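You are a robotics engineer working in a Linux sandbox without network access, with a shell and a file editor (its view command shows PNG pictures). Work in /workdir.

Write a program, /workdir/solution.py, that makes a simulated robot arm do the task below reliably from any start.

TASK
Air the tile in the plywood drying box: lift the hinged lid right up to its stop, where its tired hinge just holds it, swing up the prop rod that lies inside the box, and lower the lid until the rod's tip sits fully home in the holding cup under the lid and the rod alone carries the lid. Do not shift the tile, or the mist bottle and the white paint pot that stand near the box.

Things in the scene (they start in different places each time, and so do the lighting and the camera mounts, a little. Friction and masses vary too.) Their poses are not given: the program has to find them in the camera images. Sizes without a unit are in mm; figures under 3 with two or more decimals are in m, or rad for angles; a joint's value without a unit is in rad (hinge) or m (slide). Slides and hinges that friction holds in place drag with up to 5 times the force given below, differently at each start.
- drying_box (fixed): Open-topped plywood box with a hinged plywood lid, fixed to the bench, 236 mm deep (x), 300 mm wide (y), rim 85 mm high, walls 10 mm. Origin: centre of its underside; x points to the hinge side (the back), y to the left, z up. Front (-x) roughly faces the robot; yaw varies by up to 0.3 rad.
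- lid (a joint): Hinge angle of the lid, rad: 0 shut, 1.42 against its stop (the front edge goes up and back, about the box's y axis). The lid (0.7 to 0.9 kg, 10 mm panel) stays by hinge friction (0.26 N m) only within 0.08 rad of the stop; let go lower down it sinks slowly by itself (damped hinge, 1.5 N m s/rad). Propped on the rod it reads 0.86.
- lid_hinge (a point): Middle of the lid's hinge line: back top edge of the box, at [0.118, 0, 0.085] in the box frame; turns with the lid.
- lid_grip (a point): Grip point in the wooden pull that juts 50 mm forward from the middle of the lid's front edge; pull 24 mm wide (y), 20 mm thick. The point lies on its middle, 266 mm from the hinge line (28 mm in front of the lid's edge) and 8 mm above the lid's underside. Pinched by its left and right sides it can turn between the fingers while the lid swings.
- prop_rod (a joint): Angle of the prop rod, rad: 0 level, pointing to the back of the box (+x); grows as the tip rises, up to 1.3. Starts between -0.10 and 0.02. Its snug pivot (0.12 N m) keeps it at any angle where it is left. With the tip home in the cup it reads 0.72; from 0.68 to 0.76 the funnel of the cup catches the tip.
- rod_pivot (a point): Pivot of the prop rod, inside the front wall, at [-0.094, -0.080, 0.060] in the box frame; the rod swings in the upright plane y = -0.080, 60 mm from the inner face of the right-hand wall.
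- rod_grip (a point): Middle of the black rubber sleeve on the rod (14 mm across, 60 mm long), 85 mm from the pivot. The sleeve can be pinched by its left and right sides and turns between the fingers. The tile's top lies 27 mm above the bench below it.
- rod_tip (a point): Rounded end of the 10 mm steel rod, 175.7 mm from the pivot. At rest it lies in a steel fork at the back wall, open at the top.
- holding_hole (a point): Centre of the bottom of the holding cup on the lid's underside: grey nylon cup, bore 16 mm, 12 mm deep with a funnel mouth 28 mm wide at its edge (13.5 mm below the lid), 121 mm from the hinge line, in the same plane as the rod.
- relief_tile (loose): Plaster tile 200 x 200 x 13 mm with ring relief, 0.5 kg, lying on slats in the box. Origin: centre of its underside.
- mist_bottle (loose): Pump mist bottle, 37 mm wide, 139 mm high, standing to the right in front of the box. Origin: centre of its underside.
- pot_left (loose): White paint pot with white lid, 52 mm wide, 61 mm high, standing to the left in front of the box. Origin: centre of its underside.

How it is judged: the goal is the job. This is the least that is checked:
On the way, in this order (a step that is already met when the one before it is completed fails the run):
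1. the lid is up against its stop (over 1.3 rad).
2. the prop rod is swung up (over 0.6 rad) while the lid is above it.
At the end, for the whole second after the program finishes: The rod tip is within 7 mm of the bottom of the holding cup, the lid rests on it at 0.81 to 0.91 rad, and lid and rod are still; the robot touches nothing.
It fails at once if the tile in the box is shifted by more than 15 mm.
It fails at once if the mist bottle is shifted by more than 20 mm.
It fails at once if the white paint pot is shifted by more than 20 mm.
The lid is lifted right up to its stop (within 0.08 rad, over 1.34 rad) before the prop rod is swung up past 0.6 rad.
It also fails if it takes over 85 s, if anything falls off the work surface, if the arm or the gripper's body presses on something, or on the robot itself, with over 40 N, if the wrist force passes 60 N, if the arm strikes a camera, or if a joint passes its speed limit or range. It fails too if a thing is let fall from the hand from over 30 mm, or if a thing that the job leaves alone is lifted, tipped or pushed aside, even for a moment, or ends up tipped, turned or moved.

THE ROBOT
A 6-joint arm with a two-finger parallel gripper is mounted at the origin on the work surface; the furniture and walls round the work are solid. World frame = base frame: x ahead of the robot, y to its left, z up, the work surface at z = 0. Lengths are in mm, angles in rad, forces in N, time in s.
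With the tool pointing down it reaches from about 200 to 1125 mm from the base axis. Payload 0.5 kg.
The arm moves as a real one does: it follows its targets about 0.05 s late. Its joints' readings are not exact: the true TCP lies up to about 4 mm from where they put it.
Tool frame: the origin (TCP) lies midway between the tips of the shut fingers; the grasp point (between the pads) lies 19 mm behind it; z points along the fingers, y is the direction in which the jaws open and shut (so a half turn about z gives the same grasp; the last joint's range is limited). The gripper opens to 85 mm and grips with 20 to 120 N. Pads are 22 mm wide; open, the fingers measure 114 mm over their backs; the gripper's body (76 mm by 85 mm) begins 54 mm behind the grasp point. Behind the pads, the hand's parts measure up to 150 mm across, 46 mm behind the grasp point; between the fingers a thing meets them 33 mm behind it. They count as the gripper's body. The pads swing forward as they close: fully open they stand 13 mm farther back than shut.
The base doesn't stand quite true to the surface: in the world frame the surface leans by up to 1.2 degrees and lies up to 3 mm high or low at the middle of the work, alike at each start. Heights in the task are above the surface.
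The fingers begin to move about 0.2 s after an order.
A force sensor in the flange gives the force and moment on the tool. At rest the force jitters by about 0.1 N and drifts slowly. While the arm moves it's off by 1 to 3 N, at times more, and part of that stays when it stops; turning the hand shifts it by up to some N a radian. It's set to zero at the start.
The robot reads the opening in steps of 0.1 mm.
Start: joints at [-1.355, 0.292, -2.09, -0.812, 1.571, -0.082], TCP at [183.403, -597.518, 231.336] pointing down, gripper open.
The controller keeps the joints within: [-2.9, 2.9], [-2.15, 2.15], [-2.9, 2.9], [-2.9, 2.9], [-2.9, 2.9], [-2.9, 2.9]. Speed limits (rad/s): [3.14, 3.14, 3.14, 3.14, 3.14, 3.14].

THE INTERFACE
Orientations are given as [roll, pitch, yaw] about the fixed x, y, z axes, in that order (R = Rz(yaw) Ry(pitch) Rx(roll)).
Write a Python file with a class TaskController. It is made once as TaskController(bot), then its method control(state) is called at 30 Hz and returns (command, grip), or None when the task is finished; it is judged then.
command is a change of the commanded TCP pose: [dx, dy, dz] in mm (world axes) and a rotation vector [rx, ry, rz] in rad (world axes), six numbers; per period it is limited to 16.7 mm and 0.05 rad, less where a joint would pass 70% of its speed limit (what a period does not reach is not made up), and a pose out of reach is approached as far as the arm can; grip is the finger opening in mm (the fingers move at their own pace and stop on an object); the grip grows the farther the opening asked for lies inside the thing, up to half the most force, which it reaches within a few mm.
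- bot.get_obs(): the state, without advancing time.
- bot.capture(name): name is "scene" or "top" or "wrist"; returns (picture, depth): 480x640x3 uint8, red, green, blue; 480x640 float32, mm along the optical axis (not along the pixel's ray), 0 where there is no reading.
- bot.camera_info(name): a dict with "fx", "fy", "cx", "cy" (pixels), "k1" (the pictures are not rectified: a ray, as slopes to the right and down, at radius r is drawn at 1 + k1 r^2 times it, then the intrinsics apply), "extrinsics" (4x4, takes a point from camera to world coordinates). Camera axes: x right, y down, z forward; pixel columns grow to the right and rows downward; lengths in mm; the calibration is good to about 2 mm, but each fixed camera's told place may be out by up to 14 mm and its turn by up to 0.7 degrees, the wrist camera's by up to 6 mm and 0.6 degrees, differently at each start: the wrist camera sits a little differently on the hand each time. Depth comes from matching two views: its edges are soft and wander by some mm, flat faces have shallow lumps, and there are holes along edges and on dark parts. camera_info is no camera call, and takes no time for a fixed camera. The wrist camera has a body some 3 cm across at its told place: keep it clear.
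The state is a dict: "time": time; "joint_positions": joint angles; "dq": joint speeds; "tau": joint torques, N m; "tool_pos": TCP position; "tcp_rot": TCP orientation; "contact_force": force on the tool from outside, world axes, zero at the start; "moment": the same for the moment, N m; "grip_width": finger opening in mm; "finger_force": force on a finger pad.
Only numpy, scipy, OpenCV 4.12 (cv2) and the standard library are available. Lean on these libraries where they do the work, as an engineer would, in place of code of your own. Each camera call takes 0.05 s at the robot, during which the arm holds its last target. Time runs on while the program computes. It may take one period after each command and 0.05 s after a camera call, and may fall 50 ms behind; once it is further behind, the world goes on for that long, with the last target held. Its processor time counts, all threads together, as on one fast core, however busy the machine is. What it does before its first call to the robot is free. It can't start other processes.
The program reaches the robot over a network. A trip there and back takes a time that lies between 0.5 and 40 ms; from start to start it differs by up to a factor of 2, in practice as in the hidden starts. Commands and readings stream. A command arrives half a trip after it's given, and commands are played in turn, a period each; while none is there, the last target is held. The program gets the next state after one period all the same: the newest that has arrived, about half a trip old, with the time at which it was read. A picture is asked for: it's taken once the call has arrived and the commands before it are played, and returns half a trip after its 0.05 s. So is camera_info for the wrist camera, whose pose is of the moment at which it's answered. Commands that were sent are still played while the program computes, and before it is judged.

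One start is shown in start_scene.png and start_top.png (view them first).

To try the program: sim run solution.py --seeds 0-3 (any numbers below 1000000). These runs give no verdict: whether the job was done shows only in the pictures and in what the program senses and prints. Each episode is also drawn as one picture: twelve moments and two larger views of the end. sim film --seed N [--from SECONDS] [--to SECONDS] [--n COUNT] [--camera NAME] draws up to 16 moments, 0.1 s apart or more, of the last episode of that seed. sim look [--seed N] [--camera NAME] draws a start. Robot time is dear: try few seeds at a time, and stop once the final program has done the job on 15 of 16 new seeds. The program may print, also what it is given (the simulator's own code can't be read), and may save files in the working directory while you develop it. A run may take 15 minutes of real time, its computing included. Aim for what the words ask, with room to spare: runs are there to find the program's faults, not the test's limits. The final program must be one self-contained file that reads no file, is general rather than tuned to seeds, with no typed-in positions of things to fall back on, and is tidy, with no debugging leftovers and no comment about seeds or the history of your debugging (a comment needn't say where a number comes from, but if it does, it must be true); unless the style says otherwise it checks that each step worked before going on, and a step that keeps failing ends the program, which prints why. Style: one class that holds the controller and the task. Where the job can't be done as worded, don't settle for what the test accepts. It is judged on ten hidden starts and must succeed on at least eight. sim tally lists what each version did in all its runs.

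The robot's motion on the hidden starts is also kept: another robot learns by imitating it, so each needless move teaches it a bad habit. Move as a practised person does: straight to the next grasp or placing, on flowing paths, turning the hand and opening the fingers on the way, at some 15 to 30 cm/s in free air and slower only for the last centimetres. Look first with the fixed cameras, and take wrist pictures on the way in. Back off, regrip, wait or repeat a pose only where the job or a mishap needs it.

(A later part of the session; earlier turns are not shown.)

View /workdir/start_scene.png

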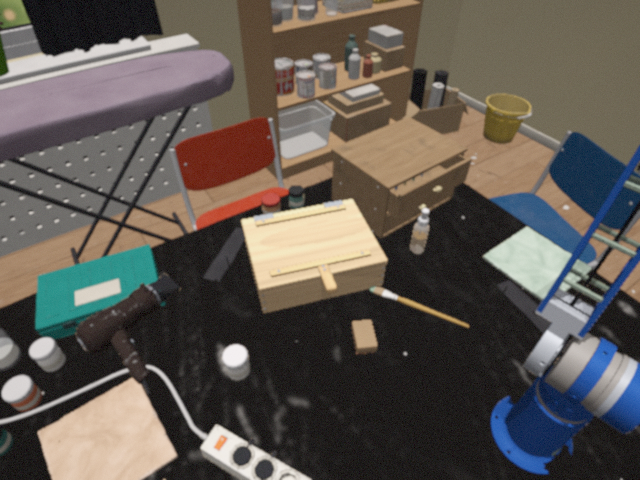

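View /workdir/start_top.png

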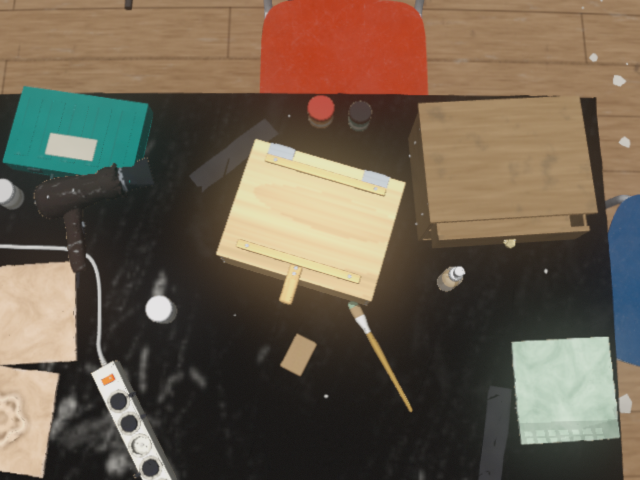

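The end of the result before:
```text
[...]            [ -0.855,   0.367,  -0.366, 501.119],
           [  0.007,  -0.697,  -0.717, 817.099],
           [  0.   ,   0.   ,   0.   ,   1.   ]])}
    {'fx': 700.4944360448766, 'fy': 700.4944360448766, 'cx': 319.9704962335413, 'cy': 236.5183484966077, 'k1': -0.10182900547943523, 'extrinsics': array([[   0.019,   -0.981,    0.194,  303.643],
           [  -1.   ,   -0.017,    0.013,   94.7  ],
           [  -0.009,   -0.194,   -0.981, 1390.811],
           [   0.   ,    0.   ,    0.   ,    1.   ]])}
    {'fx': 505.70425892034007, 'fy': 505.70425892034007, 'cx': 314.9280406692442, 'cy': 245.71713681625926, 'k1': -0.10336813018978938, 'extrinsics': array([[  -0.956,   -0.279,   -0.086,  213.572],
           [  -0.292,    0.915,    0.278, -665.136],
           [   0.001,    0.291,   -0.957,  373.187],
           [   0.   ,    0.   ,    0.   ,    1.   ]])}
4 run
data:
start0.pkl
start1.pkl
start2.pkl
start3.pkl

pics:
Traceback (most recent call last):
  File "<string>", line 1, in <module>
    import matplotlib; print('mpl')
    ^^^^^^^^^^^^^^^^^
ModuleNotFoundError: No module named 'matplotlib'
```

```bash
cd /workdir; cat > v.py <<'E'
import pickle,numpy as np,cv2
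rows=[]
for k in range(4):
    d=pickle.load(open(f'data/start{k}.pkl','rb'))
    r=[]
    for n in ('scene','top'):
        im,dep=d[n]; r.append(im[...,::-1])
    rows.append(np.hstack(r))
cv2.imwrite('a.png',np.vstack([np.hstack(rows[:2]),np.hstack(rows[2:])]))
d=pickle.load(open(f'data/start0.pkl','rb'))
def cloud(dep,info):
    v,u=np.mgrid[:480,:640]
    x=(u-info['cx'])/info['fx'];y=(v-info['cy'])/info['fy']
    a,b=x.copy(),y.copy()
    for _ in range(6):
        f=1+info['k1']*(a*a+b*b);a=x/f;b=y/f
    P=np.stack([a*dep,b*dep,dep],-1);E=info['extrinsics']
    return P@E[:3,:3].T+E[:3,3]
r=[];r2=[]
for n in ('scene','top','wrist'):
    im,dep=d[n];P=cloud(dep,d[n+'_info'])
    c=cv2.applyColorMap(np.clip((P[...,2]+20)*255/160,0,255).astype(np.uint8),cv2.COLORMAP_TURBO);c[dep==0]=0
    r.append(c);r2.append(im[...,::-1])
cv2.imwrite('b.png',np.vstack([np.hstack(r),np.hstack(r2)]))
E
python3 v.py; sim look --seed 0; ls -R . | head -30
```

View /workdir/a.png

View /workdir/b.png

```text
picture: /workdir/pics/look_1.png
.:
a.png
b.png
data
grab.py
pics
start_scene.png
start_top.png
v.py

./data:
start0.pkl
start1.pkl
start2.pkl
start3.pkl

./pics:
look_1.png
```

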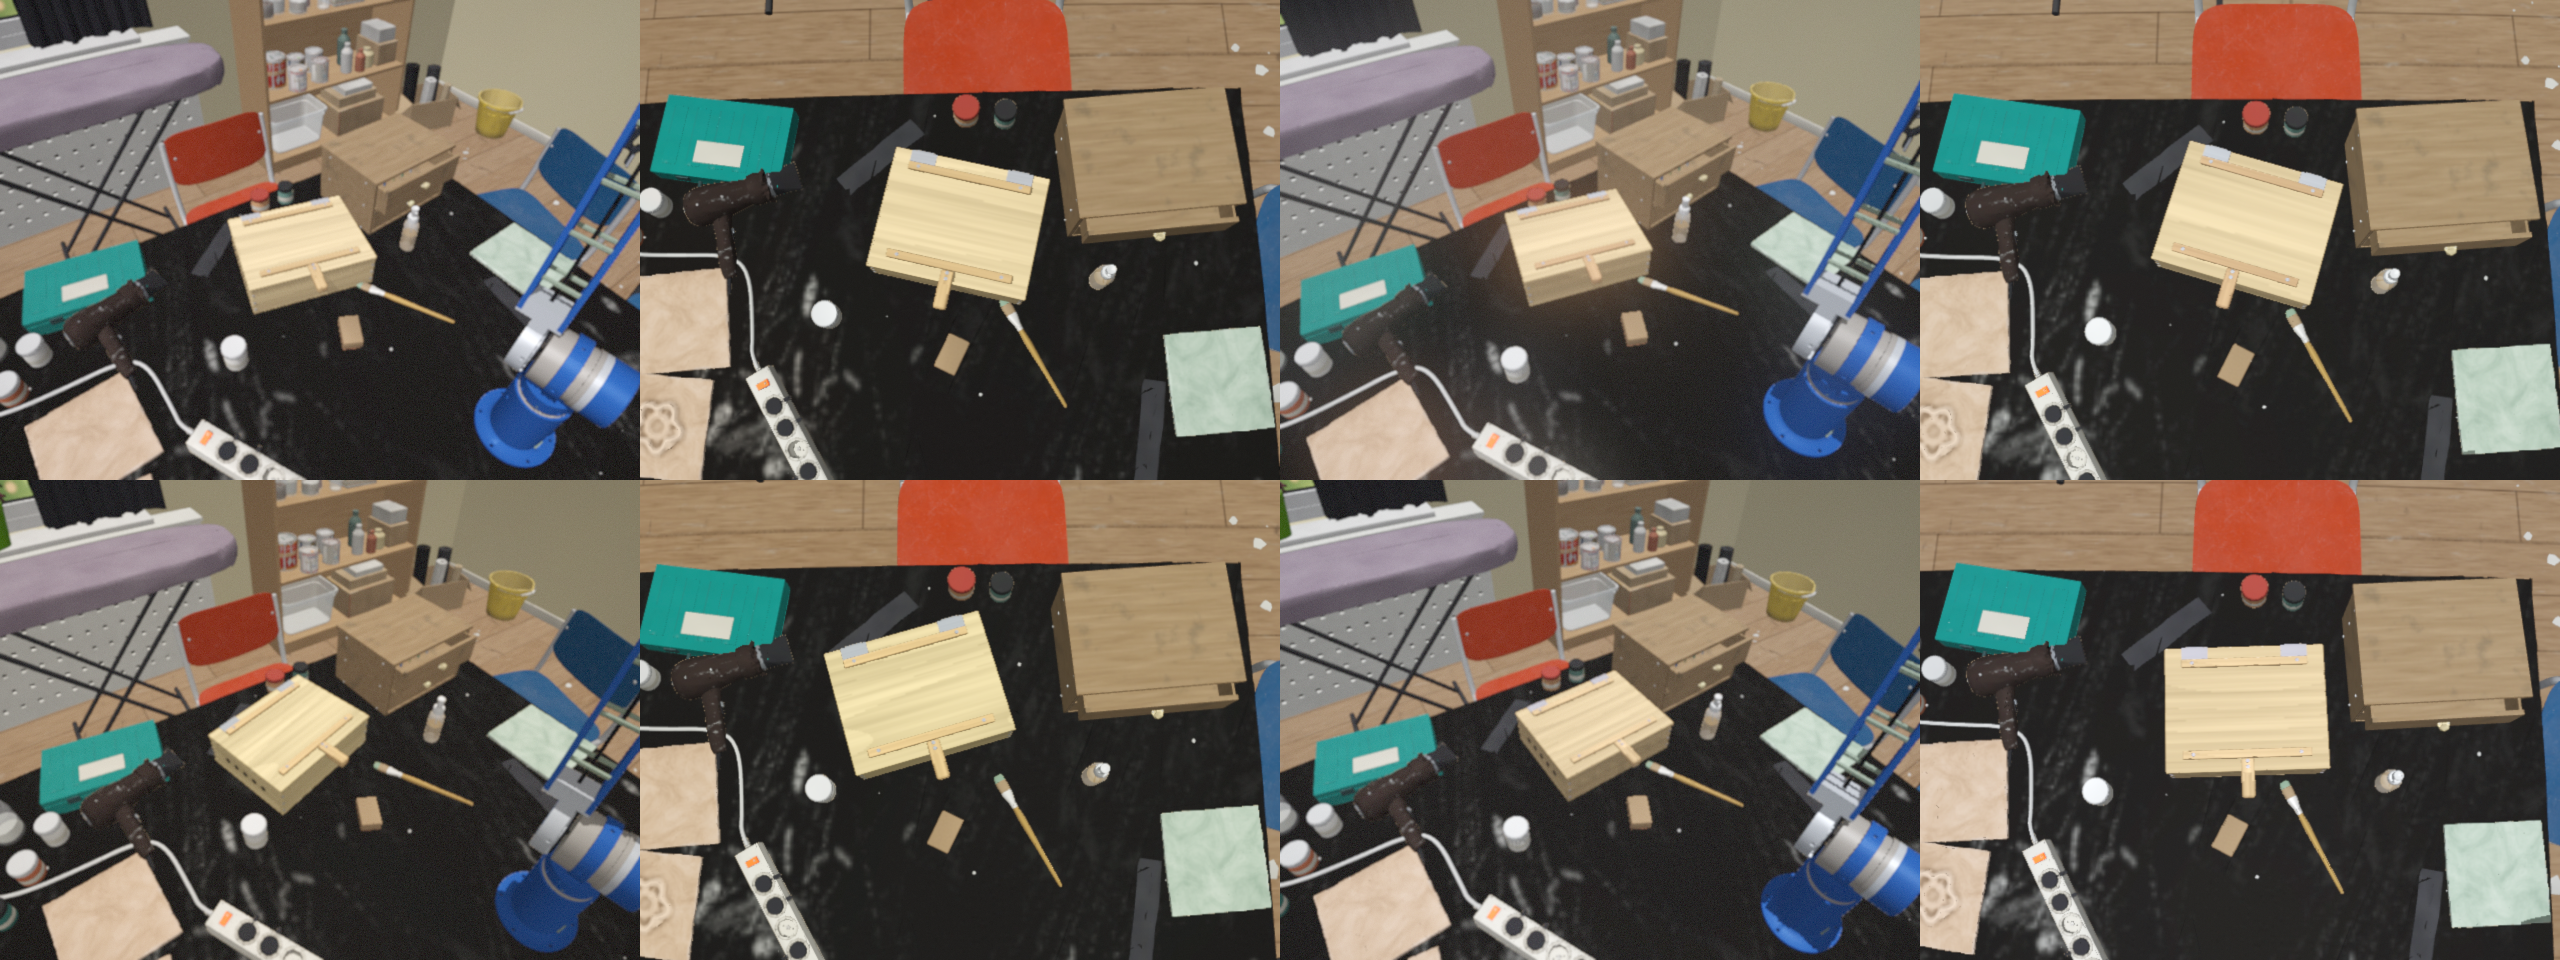

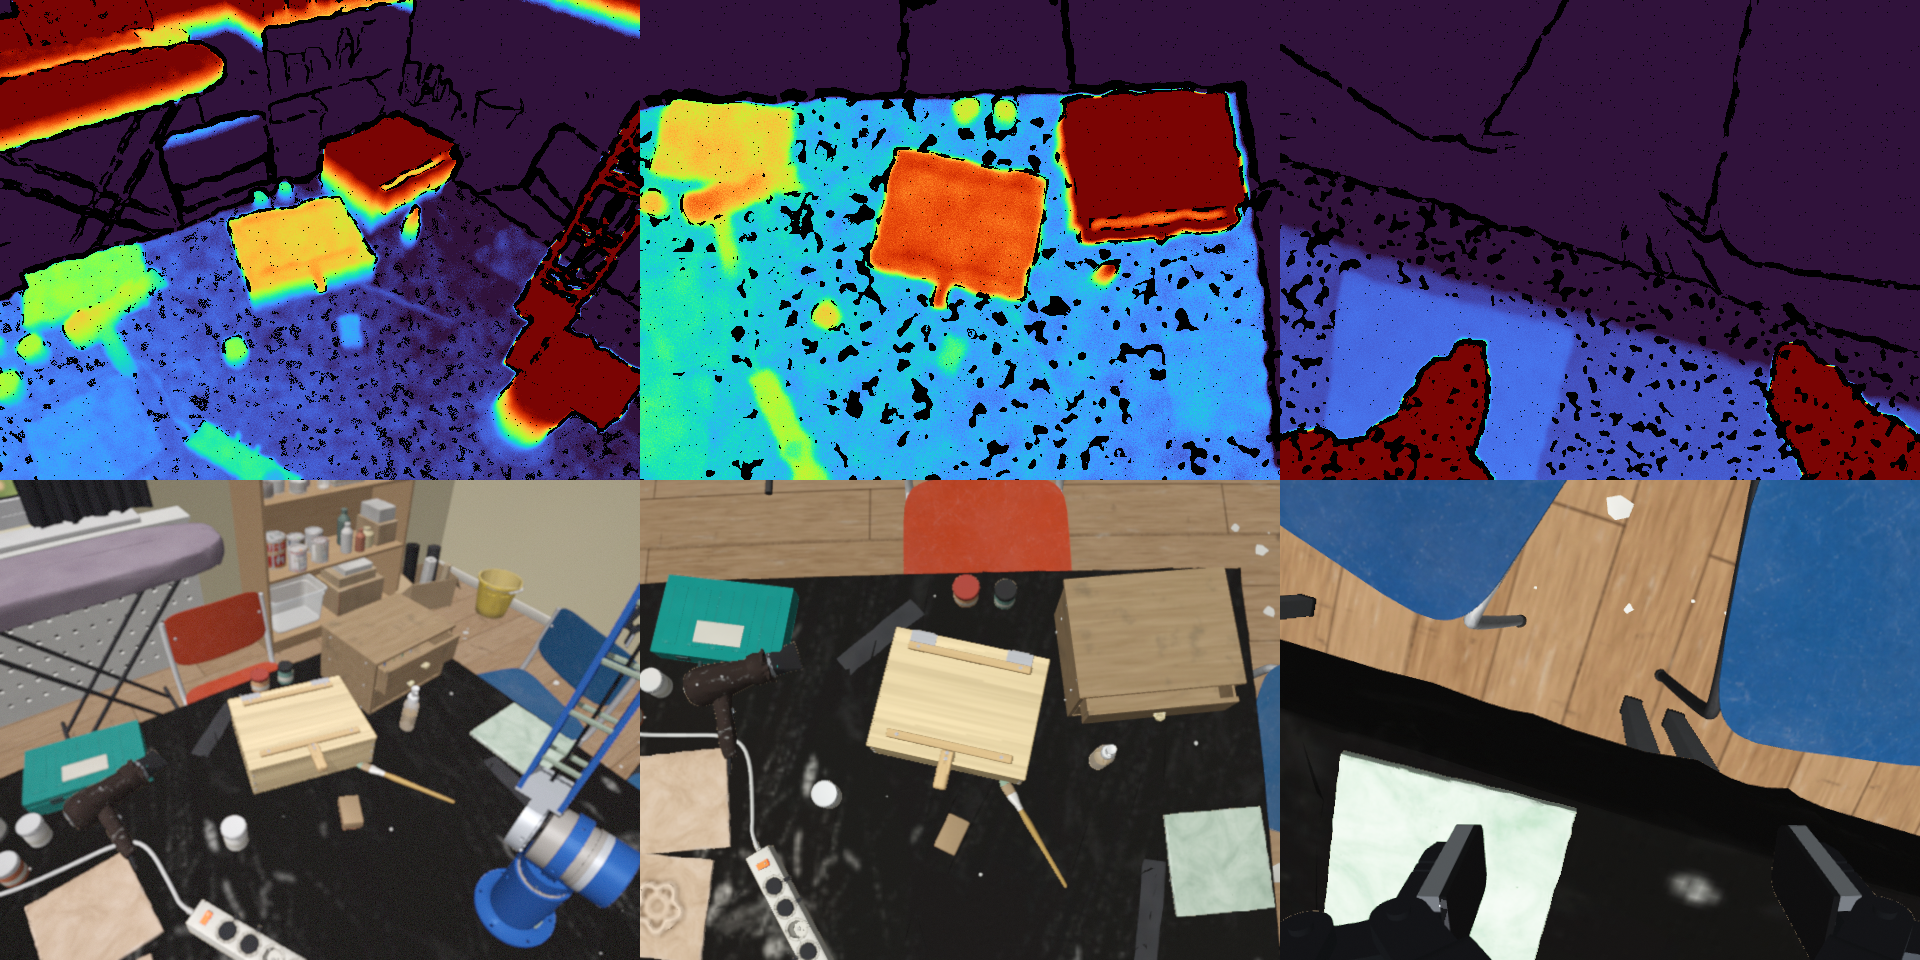

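```bash
cd /workdir; cat > v2.py <<'E'
import pickle,numpy as np,cv2
from scipy.spatial.transform import Rotation as Ro
np.set_printoptions(precision=3,suppress=True)
def cloud(dep,info,E):
    v,u=np.mgrid[:480,:640]
    x=(u-info['cx'])/info['fx'];y=(v-info['cy'])/info['fy']
    a,b=x.copy(),y.copy()
    for _ in range(6):
        f=1+info['k1']*(a*a+b*b);a=x/f;b=y/f
    P=np.stack([a*dep,b*dep,dep],-1)
    return P@E[:3,:3].T+E[:3,3]
rows=[]
for k in range(4):
    d=pickle.load(open(f'data/start{k}.pkl','rb'))
    T=np.eye(4);T[:3,:3]=Ro.from_euler('xyz',d['st']['tcp_rot']).as_matrix();T[:3,3]=d['st']['tool_pos']
    E=np.linalg.inv(T)@d['wrist_info']['extrinsics'];print(E)
    im,dep=d['wrist'];P=cloud(dep,d['wrist_info'],E)
    g=(255*(im[280:,:,::-1]/255.)**.5).astype(np.uint8)
    c=cv2.applyColorMap(np.clip((P[...,0]+25)*255/50,0,255).astype(np.uint8),cv2.COLORMAP_TURBO);c[(dep==0)|(dep>200)]=0
    c2=cv2.applyColorMap(np.clip((abs(P[...,1])-30)*255/40,0,255).astype(np.uint8),cv2.COLORMAP_TURBO);c2[(dep==0)|(dep>200)]=0
    rows.append(np.hstack([g,c[280:],c2[280:]]))
cv2.imwrite('a.png',np.vstack(rows))
E
python3 v2.py
```

View /workdir/a.png

```text
[[  -0.001   -0.958   -0.288   73.99 ]
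 [   1.      -0.002    0.001   -8.953]
 [  -0.001   -0.288    0.958 -143.226]
 [   0.       0.       0.       1.   ]]
[[  -0.001   -0.958   -0.288   73.989]
 [   1.      -0.002    0.001   -8.961]
 [  -0.001   -0.288    0.958 -143.233]
 [   0.       0.       0.       1.   ]]
[[  -0.001   -0.958   -0.288   73.987]
 [   1.      -0.002    0.001   -8.955]
 [  -0.001   -0.288    0.958 -143.228]
 [   0.       0.       0.       1.   ]]
[[  -0.001   -0.958   -0.288   73.992]
 [   1.      -0.002    0.001   -8.957]
 [  -0.001   -0.288    0.958 -143.238]
 [   0.       0.       0.       1.   ]]
```

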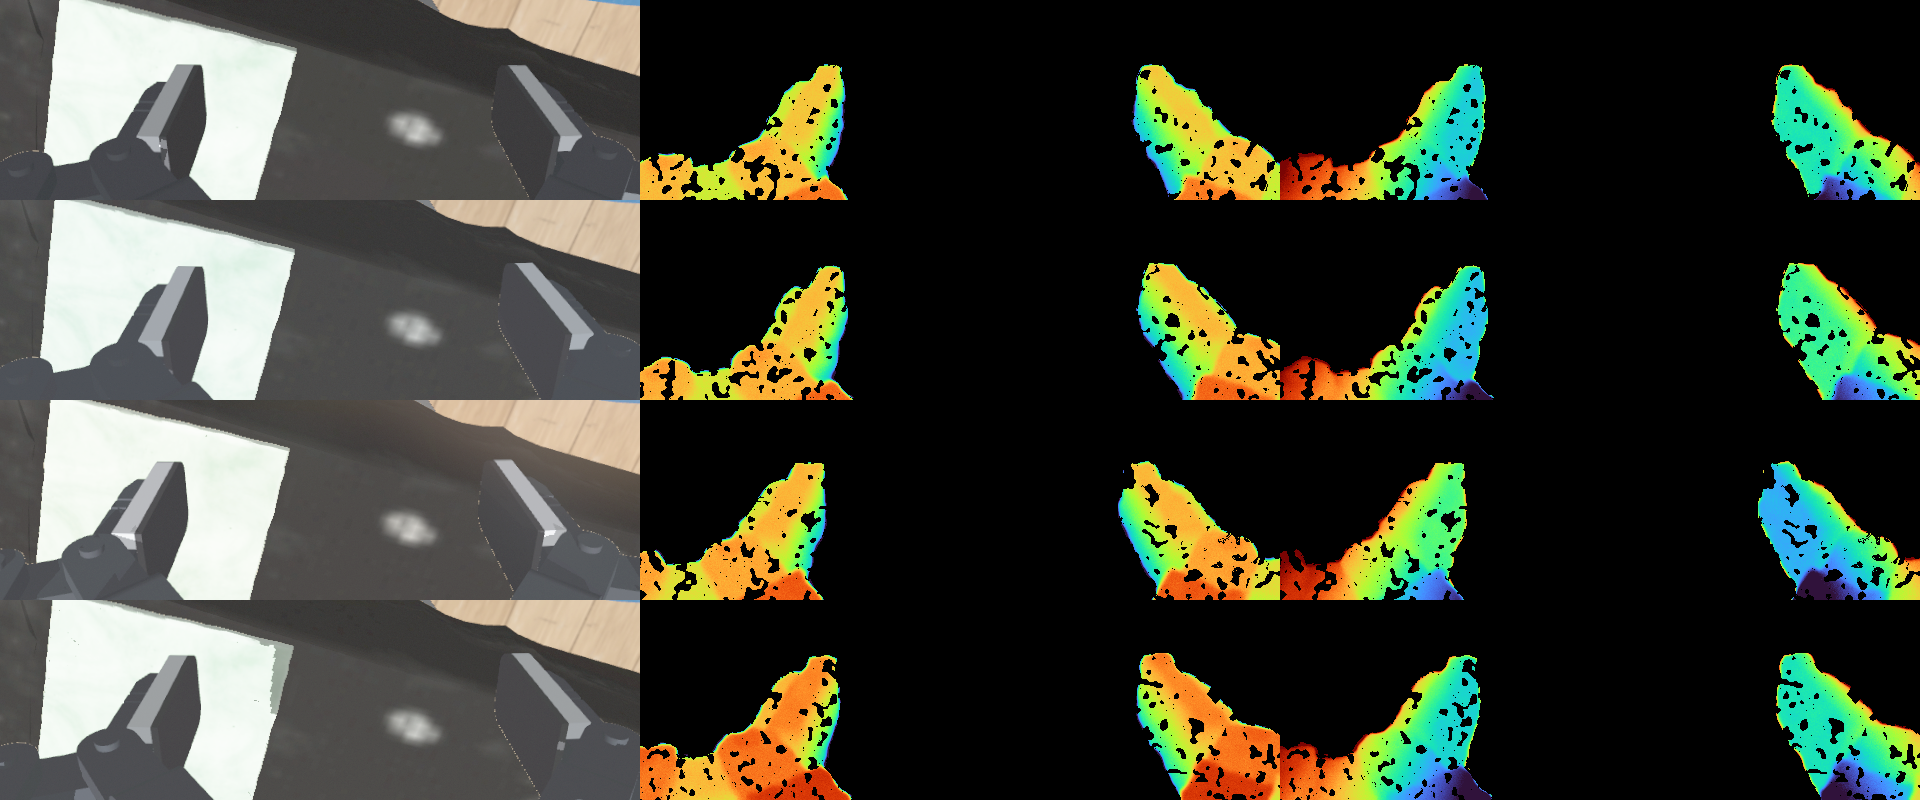

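```bash
cd /workdir; cat > explore.py <<'E'
import numpy as np, pickle, time, os, cv2
from scipy.spatial.transform import Rotation as Ro, Slerp
def cloud(dep,info,step=1):
    v,u=np.mgrid[:480:step,:640:step]; dep=dep[::step,::step]
    x=(u-info['cx'])/info['fx'];y=(v-info['cy'])/info['fy']
    a,b=x.copy(),y.copy()
    for _ in range(4):
        f=1+info['k1']*(a*a+b*b);a=x/f;b=y/f
    P=np.stack([a*dep,b*dep,dep],-1);E=info['extrinsics']
    return P@E[:3,:3].T+E[:3,3], dep>0
def find(im,dep,info):
    P,ok=cloud(dep,info,2)
    q=P[ok&(abs(P[...,2])<45)][::7]
    w=np.ones(len(q),bool)
    for tol in (15,8,5,4):
        c=np.linalg.lstsq(np.c_[q[w,:2],np.ones(w.sum())],q[w,2],rcond=None)[0]
        w=abs(q[:,:2]@c[:2]+c[2]-q[:,2])<tol
    h=P[...,2]-P[...,:2]@c[:2]-c[2]
    m=(ok&(h>80)&(h<115)).astype(np.uint8)
    m=cv2.morphologyEx(m,cv2.MORPH_CLOSE,np.ones((3,3)))
    m=cv2.morphologyEx(m,cv2.MORPH_OPEN,cv2.getStructuringElement(cv2.MORPH_ELLIPSE,(11,11)))
    n,l=cv2.connectedComponents(m)
    for i in range(1,n):
        p=P[(l==i)&ok&(h>80)&(h<115)]
        (x,y),(a,b),ang=cv2.minAreaRect(p[:,:2].astype(np.float32))
        if a>b: a,b,ang=b,a,ang+90
        yaw=np.radians((ang+90)%180-90)
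        print(x,y,a,b,yaw,c,np.median(h[l==i]))
        if abs(a-238)<25 and abs(b-300)<25: r=x,y,yaw
    return r
class TaskController:
    def __init__(s, bot):
        s.bot=bot; s.g=s.run(); s.log=[]; s.d={}
    def control(s, st):
        s.st=st; s.log.append(st)
        return next(s.g,None)
    def go(s,p,R):
        p0=s.st['tool_pos'].copy();R0=Ro.from_euler('xyz',s.st['tcp_rot']);rv=(R*R0.inv()).as_rotvec()
        n=int(30*max(np.linalg.norm(p-p0)/220,np.linalg.norm(rv)/.6,.6))
        for d in np.diff(.5-.5*np.cos(np.linspace(0,np.pi,n))): yield np.r_[(p-p0)*d,rv*d],85
        for _ in range(6): yield np.zeros(6),85
    def snap(s,k,n):
        s.d[k]=(*s.bot.capture(n),s.bot.camera_info(n),s.st)
    def run(s):
        s.snap('top','top');s.snap('w0','wrist')
        x,y,yaw=find(*s.d['top'][:3])
        B=Ro.from_euler('z',yaw);g=np.array([x,y,0])+B.apply([-148,0,93])
        for k,(phi,back) in enumerate([(.6,110),(.35,90)]):
            R=B*Ro.from_euler('y',-phi)*Ro.from_euler('x',np.pi)
            yield from s.go(g-R.apply([0,0,back]),R)
            s.snap(f'w{k+1}','wrist');s.snap(f's{k+1}','scene');print(s.st['joint_positions'],s.st['contact_force'],s.st['tool_pos']-g+R.apply([0,0,back]))
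        s.d['log']=s.log
        pickle.dump(s.d,open(f'/workdir/data/ex_{int(x)}_{int(y)}.pkl','wb'))
E
python3 -c "
from explore import *
for k in range(4):
    d=pickle.load(open(f'data/start{k}.pkl','rb'));print(find(*d['top'],d['top_info']))
" && sim run explore.py --seeds 1-2; ls data pics
```

```text
593.7853393554688 120.35401153564453 245.4263153076172 298.74810791015625 -0.2235746371990786 [1.27286862e-03 1.89415197e-02 1.51724785e+01] 92.20573610199432
(593.7853393554688, 120.35401153564453, np.float64(-0.2235746371990786))
612.8819580078125 115.53426361083984 242.88206481933594 301.1649475097656 -0.2877853152936521 [-0.00585351  0.01656292  4.48029541] 92.27172058812793
(612.8819580078125, 115.53426361083984, np.float64(-0.2877853152936521))
587.8189697265625 200.55206298828125 246.53057861328125 302.2862854003906 0.268994316958162 [-0.00468446  0.02550904 -1.40030814] 91.4972093228923
(587.8189697265625, 200.55206298828125, np.float64(0.268994316958162))
577.2240600585938 103.00215911865234 252.76455688476562 302.1414794921875 0.022970681944152745 [-0.00499344  0.00718563 -1.86876813] 93.18182414011783
(577.2240600585938, 103.00215911865234, np.float64(0.022970681944152745))
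seed 1: ran (6.3 s)
  peaks (forces smoothed over 0.04 s; joint_speed as a share of its limit): {'wrist_N': 1.21, 'joint_speed': 0.43}
  printed:
    587.2714233398438 200.74066162109375 241.82899475097656 302.1530456542969 0.266141904983119 [-0.00511556  0.02543469 -1.20379706] 92.39650454197985
    [ 0.18780474  0.40798983 -2.8212579  -2.24380911  1.61648245 -0.06609266] [-2.66339379  9.26865821  2.0314447 ] [16.65008148 -7.403621   17.46416848]
    [ 0.23261603  0.2839469  -2.69532178 -1.75404557  1.58150506 -0.03004011] [-0.22192111  9.61165846  2.34131351] [ 1.05024262 -0.38150524 -2.80926448]
seed 2: ran (6.39 s)
  peaks (forces smoothed over 0.04 s; joint_speed as a share of its limit): {'wrist_N': 1.03, 'joint_speed': 0.4}
  printed:
    591.0349731445312 123.50980377197266 247.490966796875 294.720703125 -0.23035930639216448 [4.80568702e-04 1.95108321e-02 1.52611647e+01] 92.21077158181913
    [ 0.4520159   0.36011007 -2.74999804 -2.01836406  1.20898713  0.59341128] [-0.83588359  2.52638152  1.69112026] [12.67270548 -4.13545019 13.07127191]
    [ 0.35398478  0.26826592 -2.65180293 -1.63897007  1.37993529  0.55402562] [-0.38472787  2.23823127  0.29390877] [-0.09988874  1.35352166 -3.04639557]
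seed 1 drawn, picture: /workdir/pics/film_6_1.png
seed 2 drawn, picture: /workdir/pics/film_6_2.png
2 run
data:
ex_587_200.pkl
ex_591_123.pkl
start0.pkl
start1.pkl
start2.pkl
start3.pkl

pics:
film_6_1.png
film_6_2.png
look_1.png
```

```bash
cd /workdir; cat > k.py <<'E'
import pickle,numpy as np,cv2,glob
from scipy.spatial.transform import Rotation as Ro
np.set_printoptions(precision=3,suppress=True,linewidth=200)
rows=[];A=[];b=[]
for f in sorted(glob.glob('data/ex_*')):
    d=pickle.load(open(f,'rb'))
    for s in d['log'][::6]: print(round(s['time'],2),s['joint_positions'],s['tool_pos'],s['tcp_rot'],s['contact_force'])
    c=[]
    for k in('w1','w2'):
        im,dep,info,st=d[k]
        from explore import cloud
        P,ok=cloud(dep,info)
        cc=cv2.applyColorMap(np.clip((P[...,2]-60)*255/60,0,255).astype(np.uint8),cv2.COLORMAP_TURBO);cc[~ok]=0
        c+=[im[...,::-1],cc]
    rows.append(np.hstack(c[:2]+[d['s1'][0][...,::-1]]));rows.append(np.hstack(c[2:]+[d['s2'][0][...,::-1]]))
cv2.imwrite('a.png',np.vstack(rows))
E
python3 k.py
```

View /workdir/a.png

View /workdir/pics/film_6_1.png

```text
0.0 [-1.355  0.293 -2.092 -0.811  1.571 -0.082] [ 183.219 -596.668  230.139] [-3.141  0.003 -1.273] [0. 0. 0.]
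0.38 [-1.355  0.291 -2.094 -0.814  1.571 -0.085] [ 183.221 -596.017  230.386] [-3.141  0.001 -1.27 ] [-0.397 -0.501 -0.833]
0.57 [-1.348  0.273 -2.127 -0.839  1.582 -0.106] [ 186.455 -581.97   229.848] [-3.132 -0.01  -1.242] [1.121 0.796 1.212]
0.78 [-1.332  0.242 -2.186 -0.881  1.6   -0.142] [ 194.236 -555.481  228.592] [-3.116 -0.028 -1.19 ] [ 0.414  1.002 -1.699]
0.97 [-1.308  0.199 -2.264 -0.937  1.625 -0.191] [ 204.313 -519.077  226.5  ] [-3.097 -0.054 -1.117] [1.815 0.36  0.349]
1.18 [-1.275  0.149 -2.358 -1.006  1.658 -0.248] [ 216.779 -473.18   223.713] [-3.075 -0.089 -1.027] [-1.21   1.081 -1.27 ]
1.38 [-1.229  0.093 -2.462 -1.084  1.695 -0.307] [ 231.392 -419.207  220.423] [-3.053 -0.133 -0.921] [2.06  2.957 1.807]
1.57 [-1.165  0.037 -2.57  -1.17   1.736 -0.36 ] [ 247.696 -358.937  216.76 ] [-3.034 -0.183 -0.803] [ 0.41   4.387 -0.373]
1.77 [-1.077 -0.01  -2.676 -1.27   1.775 -0.397] [ 265.161 -294.378  212.886] [-3.02  -0.24  -0.677] [-0.7    4.46   1.452]
1.98 [-0.957 -0.034 -2.774 -1.396  1.807 -0.406] [ 283.249 -227.69   209.014] [-3.015 -0.301 -0.544] [0.534 5.396 2.503]
2.17 [-0.798 -0.018 -2.86  -1.572  1.821 -0.376] [ 301.658 -161.272  208.334] [-3.022 -0.371 -0.406] [2.855 7.825 1.556]
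2.38 [-0.6    0.04  -2.903 -1.735  1.812 -0.306] [323.946 -98.486 209.005] [-3.026 -0.418 -0.273] [0.41  6.972 3.925]
2.58 [-0.389  0.101 -2.903 -1.864  1.776 -0.225] [349.514 -41.321 215.177] [-3.043 -0.466 -0.142] [-0.42   9.049  1.87 ]
2.77 [-0.201  0.205 -2.902 -2.026  1.733 -0.157] [366.548  12.433 213.67 ] [-3.065 -0.508 -0.023] [-1.633  7.489  4.449]
2.98 [-0.047  0.293 -2.893 -2.142  1.691 -0.111] [376.087  58.75  209.209] [-3.087 -0.537  0.081] [-2.923  7.966  2.099]
3.17 [ 0.067  0.347 -2.868 -2.203  1.657 -0.085] [386.189  95.128 207.161] [-3.109 -0.563  0.167] [-1.4    7.548  2.871]
3.38 [ 0.141  0.378 -2.845 -2.231  1.633 -0.073] [393.325 120.876 205.784] [-3.127 -0.581  0.229] [-2.399  8.19   2.238]
3.58 [ 0.18   0.399 -2.827 -2.242  1.62  -0.068] [399.357 135.207 203.411] [-3.138 -0.589  0.261] [-2.122  8.868  2.459]
3.77 [ 0.188  0.407 -2.821 -2.244  1.617 -0.066] [401.151 138.086 201.506] [-3.14  -0.587  0.267] [-2.4    9.239  2.017]
4.17 [ 0.189  0.408 -2.817 -2.229  1.614 -0.064] [401.944 138.096 198.662] [-3.14  -0.576  0.265] [-3.007  8.644  3.122]
4.37 [ 0.208  0.346 -2.769 -2.013  1.597 -0.05 ] [406.813 143.892 185.172] [-3.14  -0.47   0.264] [-0.802  8.214  4.62 ]
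4.57 [ 0.229  0.293 -2.707 -1.792  1.584 -0.033] [414.368 151.856 175.733] [-3.141 -0.364  0.264] [0.666 9.331 2.344]
4.77 [ 0.233  0.285 -2.695 -1.755  1.582 -0.03 ] [415.747 153.313 174.495] [ 3.141 -0.345  0.265] [-0.81   9.518  2.044]
0.0 [-1.355  0.293 -2.092 -0.811  1.571 -0.082] [ 183.221 -596.668  230.14 ] [-3.141  0.003 -1.273] [0. 0. 0.]
0.38 [-1.355  0.291 -2.094 -0.814  1.571 -0.083] [ 183.094 -596.104  230.408] [-3.142  0.001 -1.272] [ 0.177 -0.653 -0.771]
0.57 [-1.347  0.274 -2.127 -0.84   1.578 -0.093] [ 186.236 -582.342  229.912] [-3.135 -0.011 -1.255] [-0.011 -0.055  0.658]
0.78 [-1.329  0.242 -2.186 -0.885  1.59  -0.109] [ 193.714 -556.383  228.737] [-3.126 -0.03  -1.22 ] [ 0.04  -1.838  0.712]
0.97 [-1.303  0.201 -2.264 -0.947  1.606 -0.13 ] [ 203.362 -520.688  226.775] [-3.113 -0.057 -1.173] [-0.16  -0.079  2.629]
1.18 [-1.266  0.151 -2.36  -1.023  1.627 -0.151] [ 215.306 -475.576  224.139] [-3.099 -0.091 -1.115] [-1.277 -1.249  0.005]
1.38 [-1.214  0.096 -2.466 -1.113  1.649 -0.166] [ 229.348 -422.36   221.021] [-3.085 -0.132 -1.047] [ 0.044 -1.89  -1.353]
1.57 [-1.142  0.043 -2.577 -1.215  1.669 -0.17 ] [ 245.076 -362.703  217.541] [-3.073 -0.18  -0.97 ] [-0.638  1.416  0.978]
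1.77 [-1.04  -0.001 -2.687 -1.334  1.683 -0.15 ] [ 261.998 -298.483  213.841] [-3.064 -0.233 -0.886] [-0.065 -0.063  0.153]
1.98 [-0.898 -0.019 -2.788 -1.478  1.684 -0.094] [ 280.093 -231.331  210.194] [-3.056 -0.289 -0.8  ] [-1.309  1.714 -1.902]
2.17 [-0.707  0.005 -2.873 -1.662  1.655  0.005] [ 298.112 -164.224  209.785] [-3.056 -0.355 -0.712] [-0.044  2.662  0.544]
2.38 [-0.467  0.049 -2.903 -1.786  1.59   0.145] [ 321.316 -100.224  211.223] [-3.061 -0.397 -0.624] [-2.177  1.332  0.799]
2.58 [-0.219  0.112 -2.902 -1.89   1.504  0.287] [343.716 -38.723 213.632] [-3.07  -0.446 -0.538] [-0.403  1.678  2.964]
2.77 [-0.002  0.198 -2.897 -1.988  1.418  0.403] [355.857  18.13  208.463] [-3.085 -0.483 -0.455] [-0.48   3.487 -1.052]
2.98 [ 0.172  0.258 -2.865 -2.027  1.343  0.487] [369.097  67.304 205.554] [-3.1   -0.521 -0.382] [-0.215  0.917  0.918]
3.17 [ 0.298  0.298 -2.827 -2.033  1.285  0.541] [380.125 107.872 203.43 ] [-3.114 -0.551 -0.321] [-0.227  0.779  0.964]
3.38 [ 0.383  0.324 -2.792 -2.033  1.246  0.571] [388.943 138.685 202.954] [-3.123 -0.578 -0.275] [-1.291  1.35   2.054]
3.58 [ 0.432  0.345 -2.765 -2.024  1.22   0.587] [395.425 158.631 200.494] [-3.135 -0.59  -0.244] [-0.368  2.639  1.517]
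3.77 [ 0.451  0.358 -2.751 -2.019  1.21   0.593] [398.962 167.192 197.745] [ 3.14  -0.593 -0.231] [-1.644  2.699  1.443]
4.17 [ 0.452  0.361 -2.749 -2.018  1.209  0.594] [399.374 167.429 196.681] [ 3.138 -0.592 -0.23 ] [-1.222  1.886  1.48 ]
4.37 [ 0.437  0.346 -2.734 -1.939  1.243  0.59 ] [400.668 168.238 187.427] [ 3.129 -0.534 -0.222] [-2.429  2.698  1.06 ]
4.57 [ 0.384  0.292 -2.683 -1.741  1.333  0.569] [410.167 167.006 177.612] [ 3.131 -0.41  -0.224] [0.342 3.222 0.594]
4.77 [ 0.355  0.271 -2.652 -1.64   1.378  0.555] [416.548 165.873 173.412] [ 3.134 -0.345 -0.227] [0.136 2.766 0.143]
```

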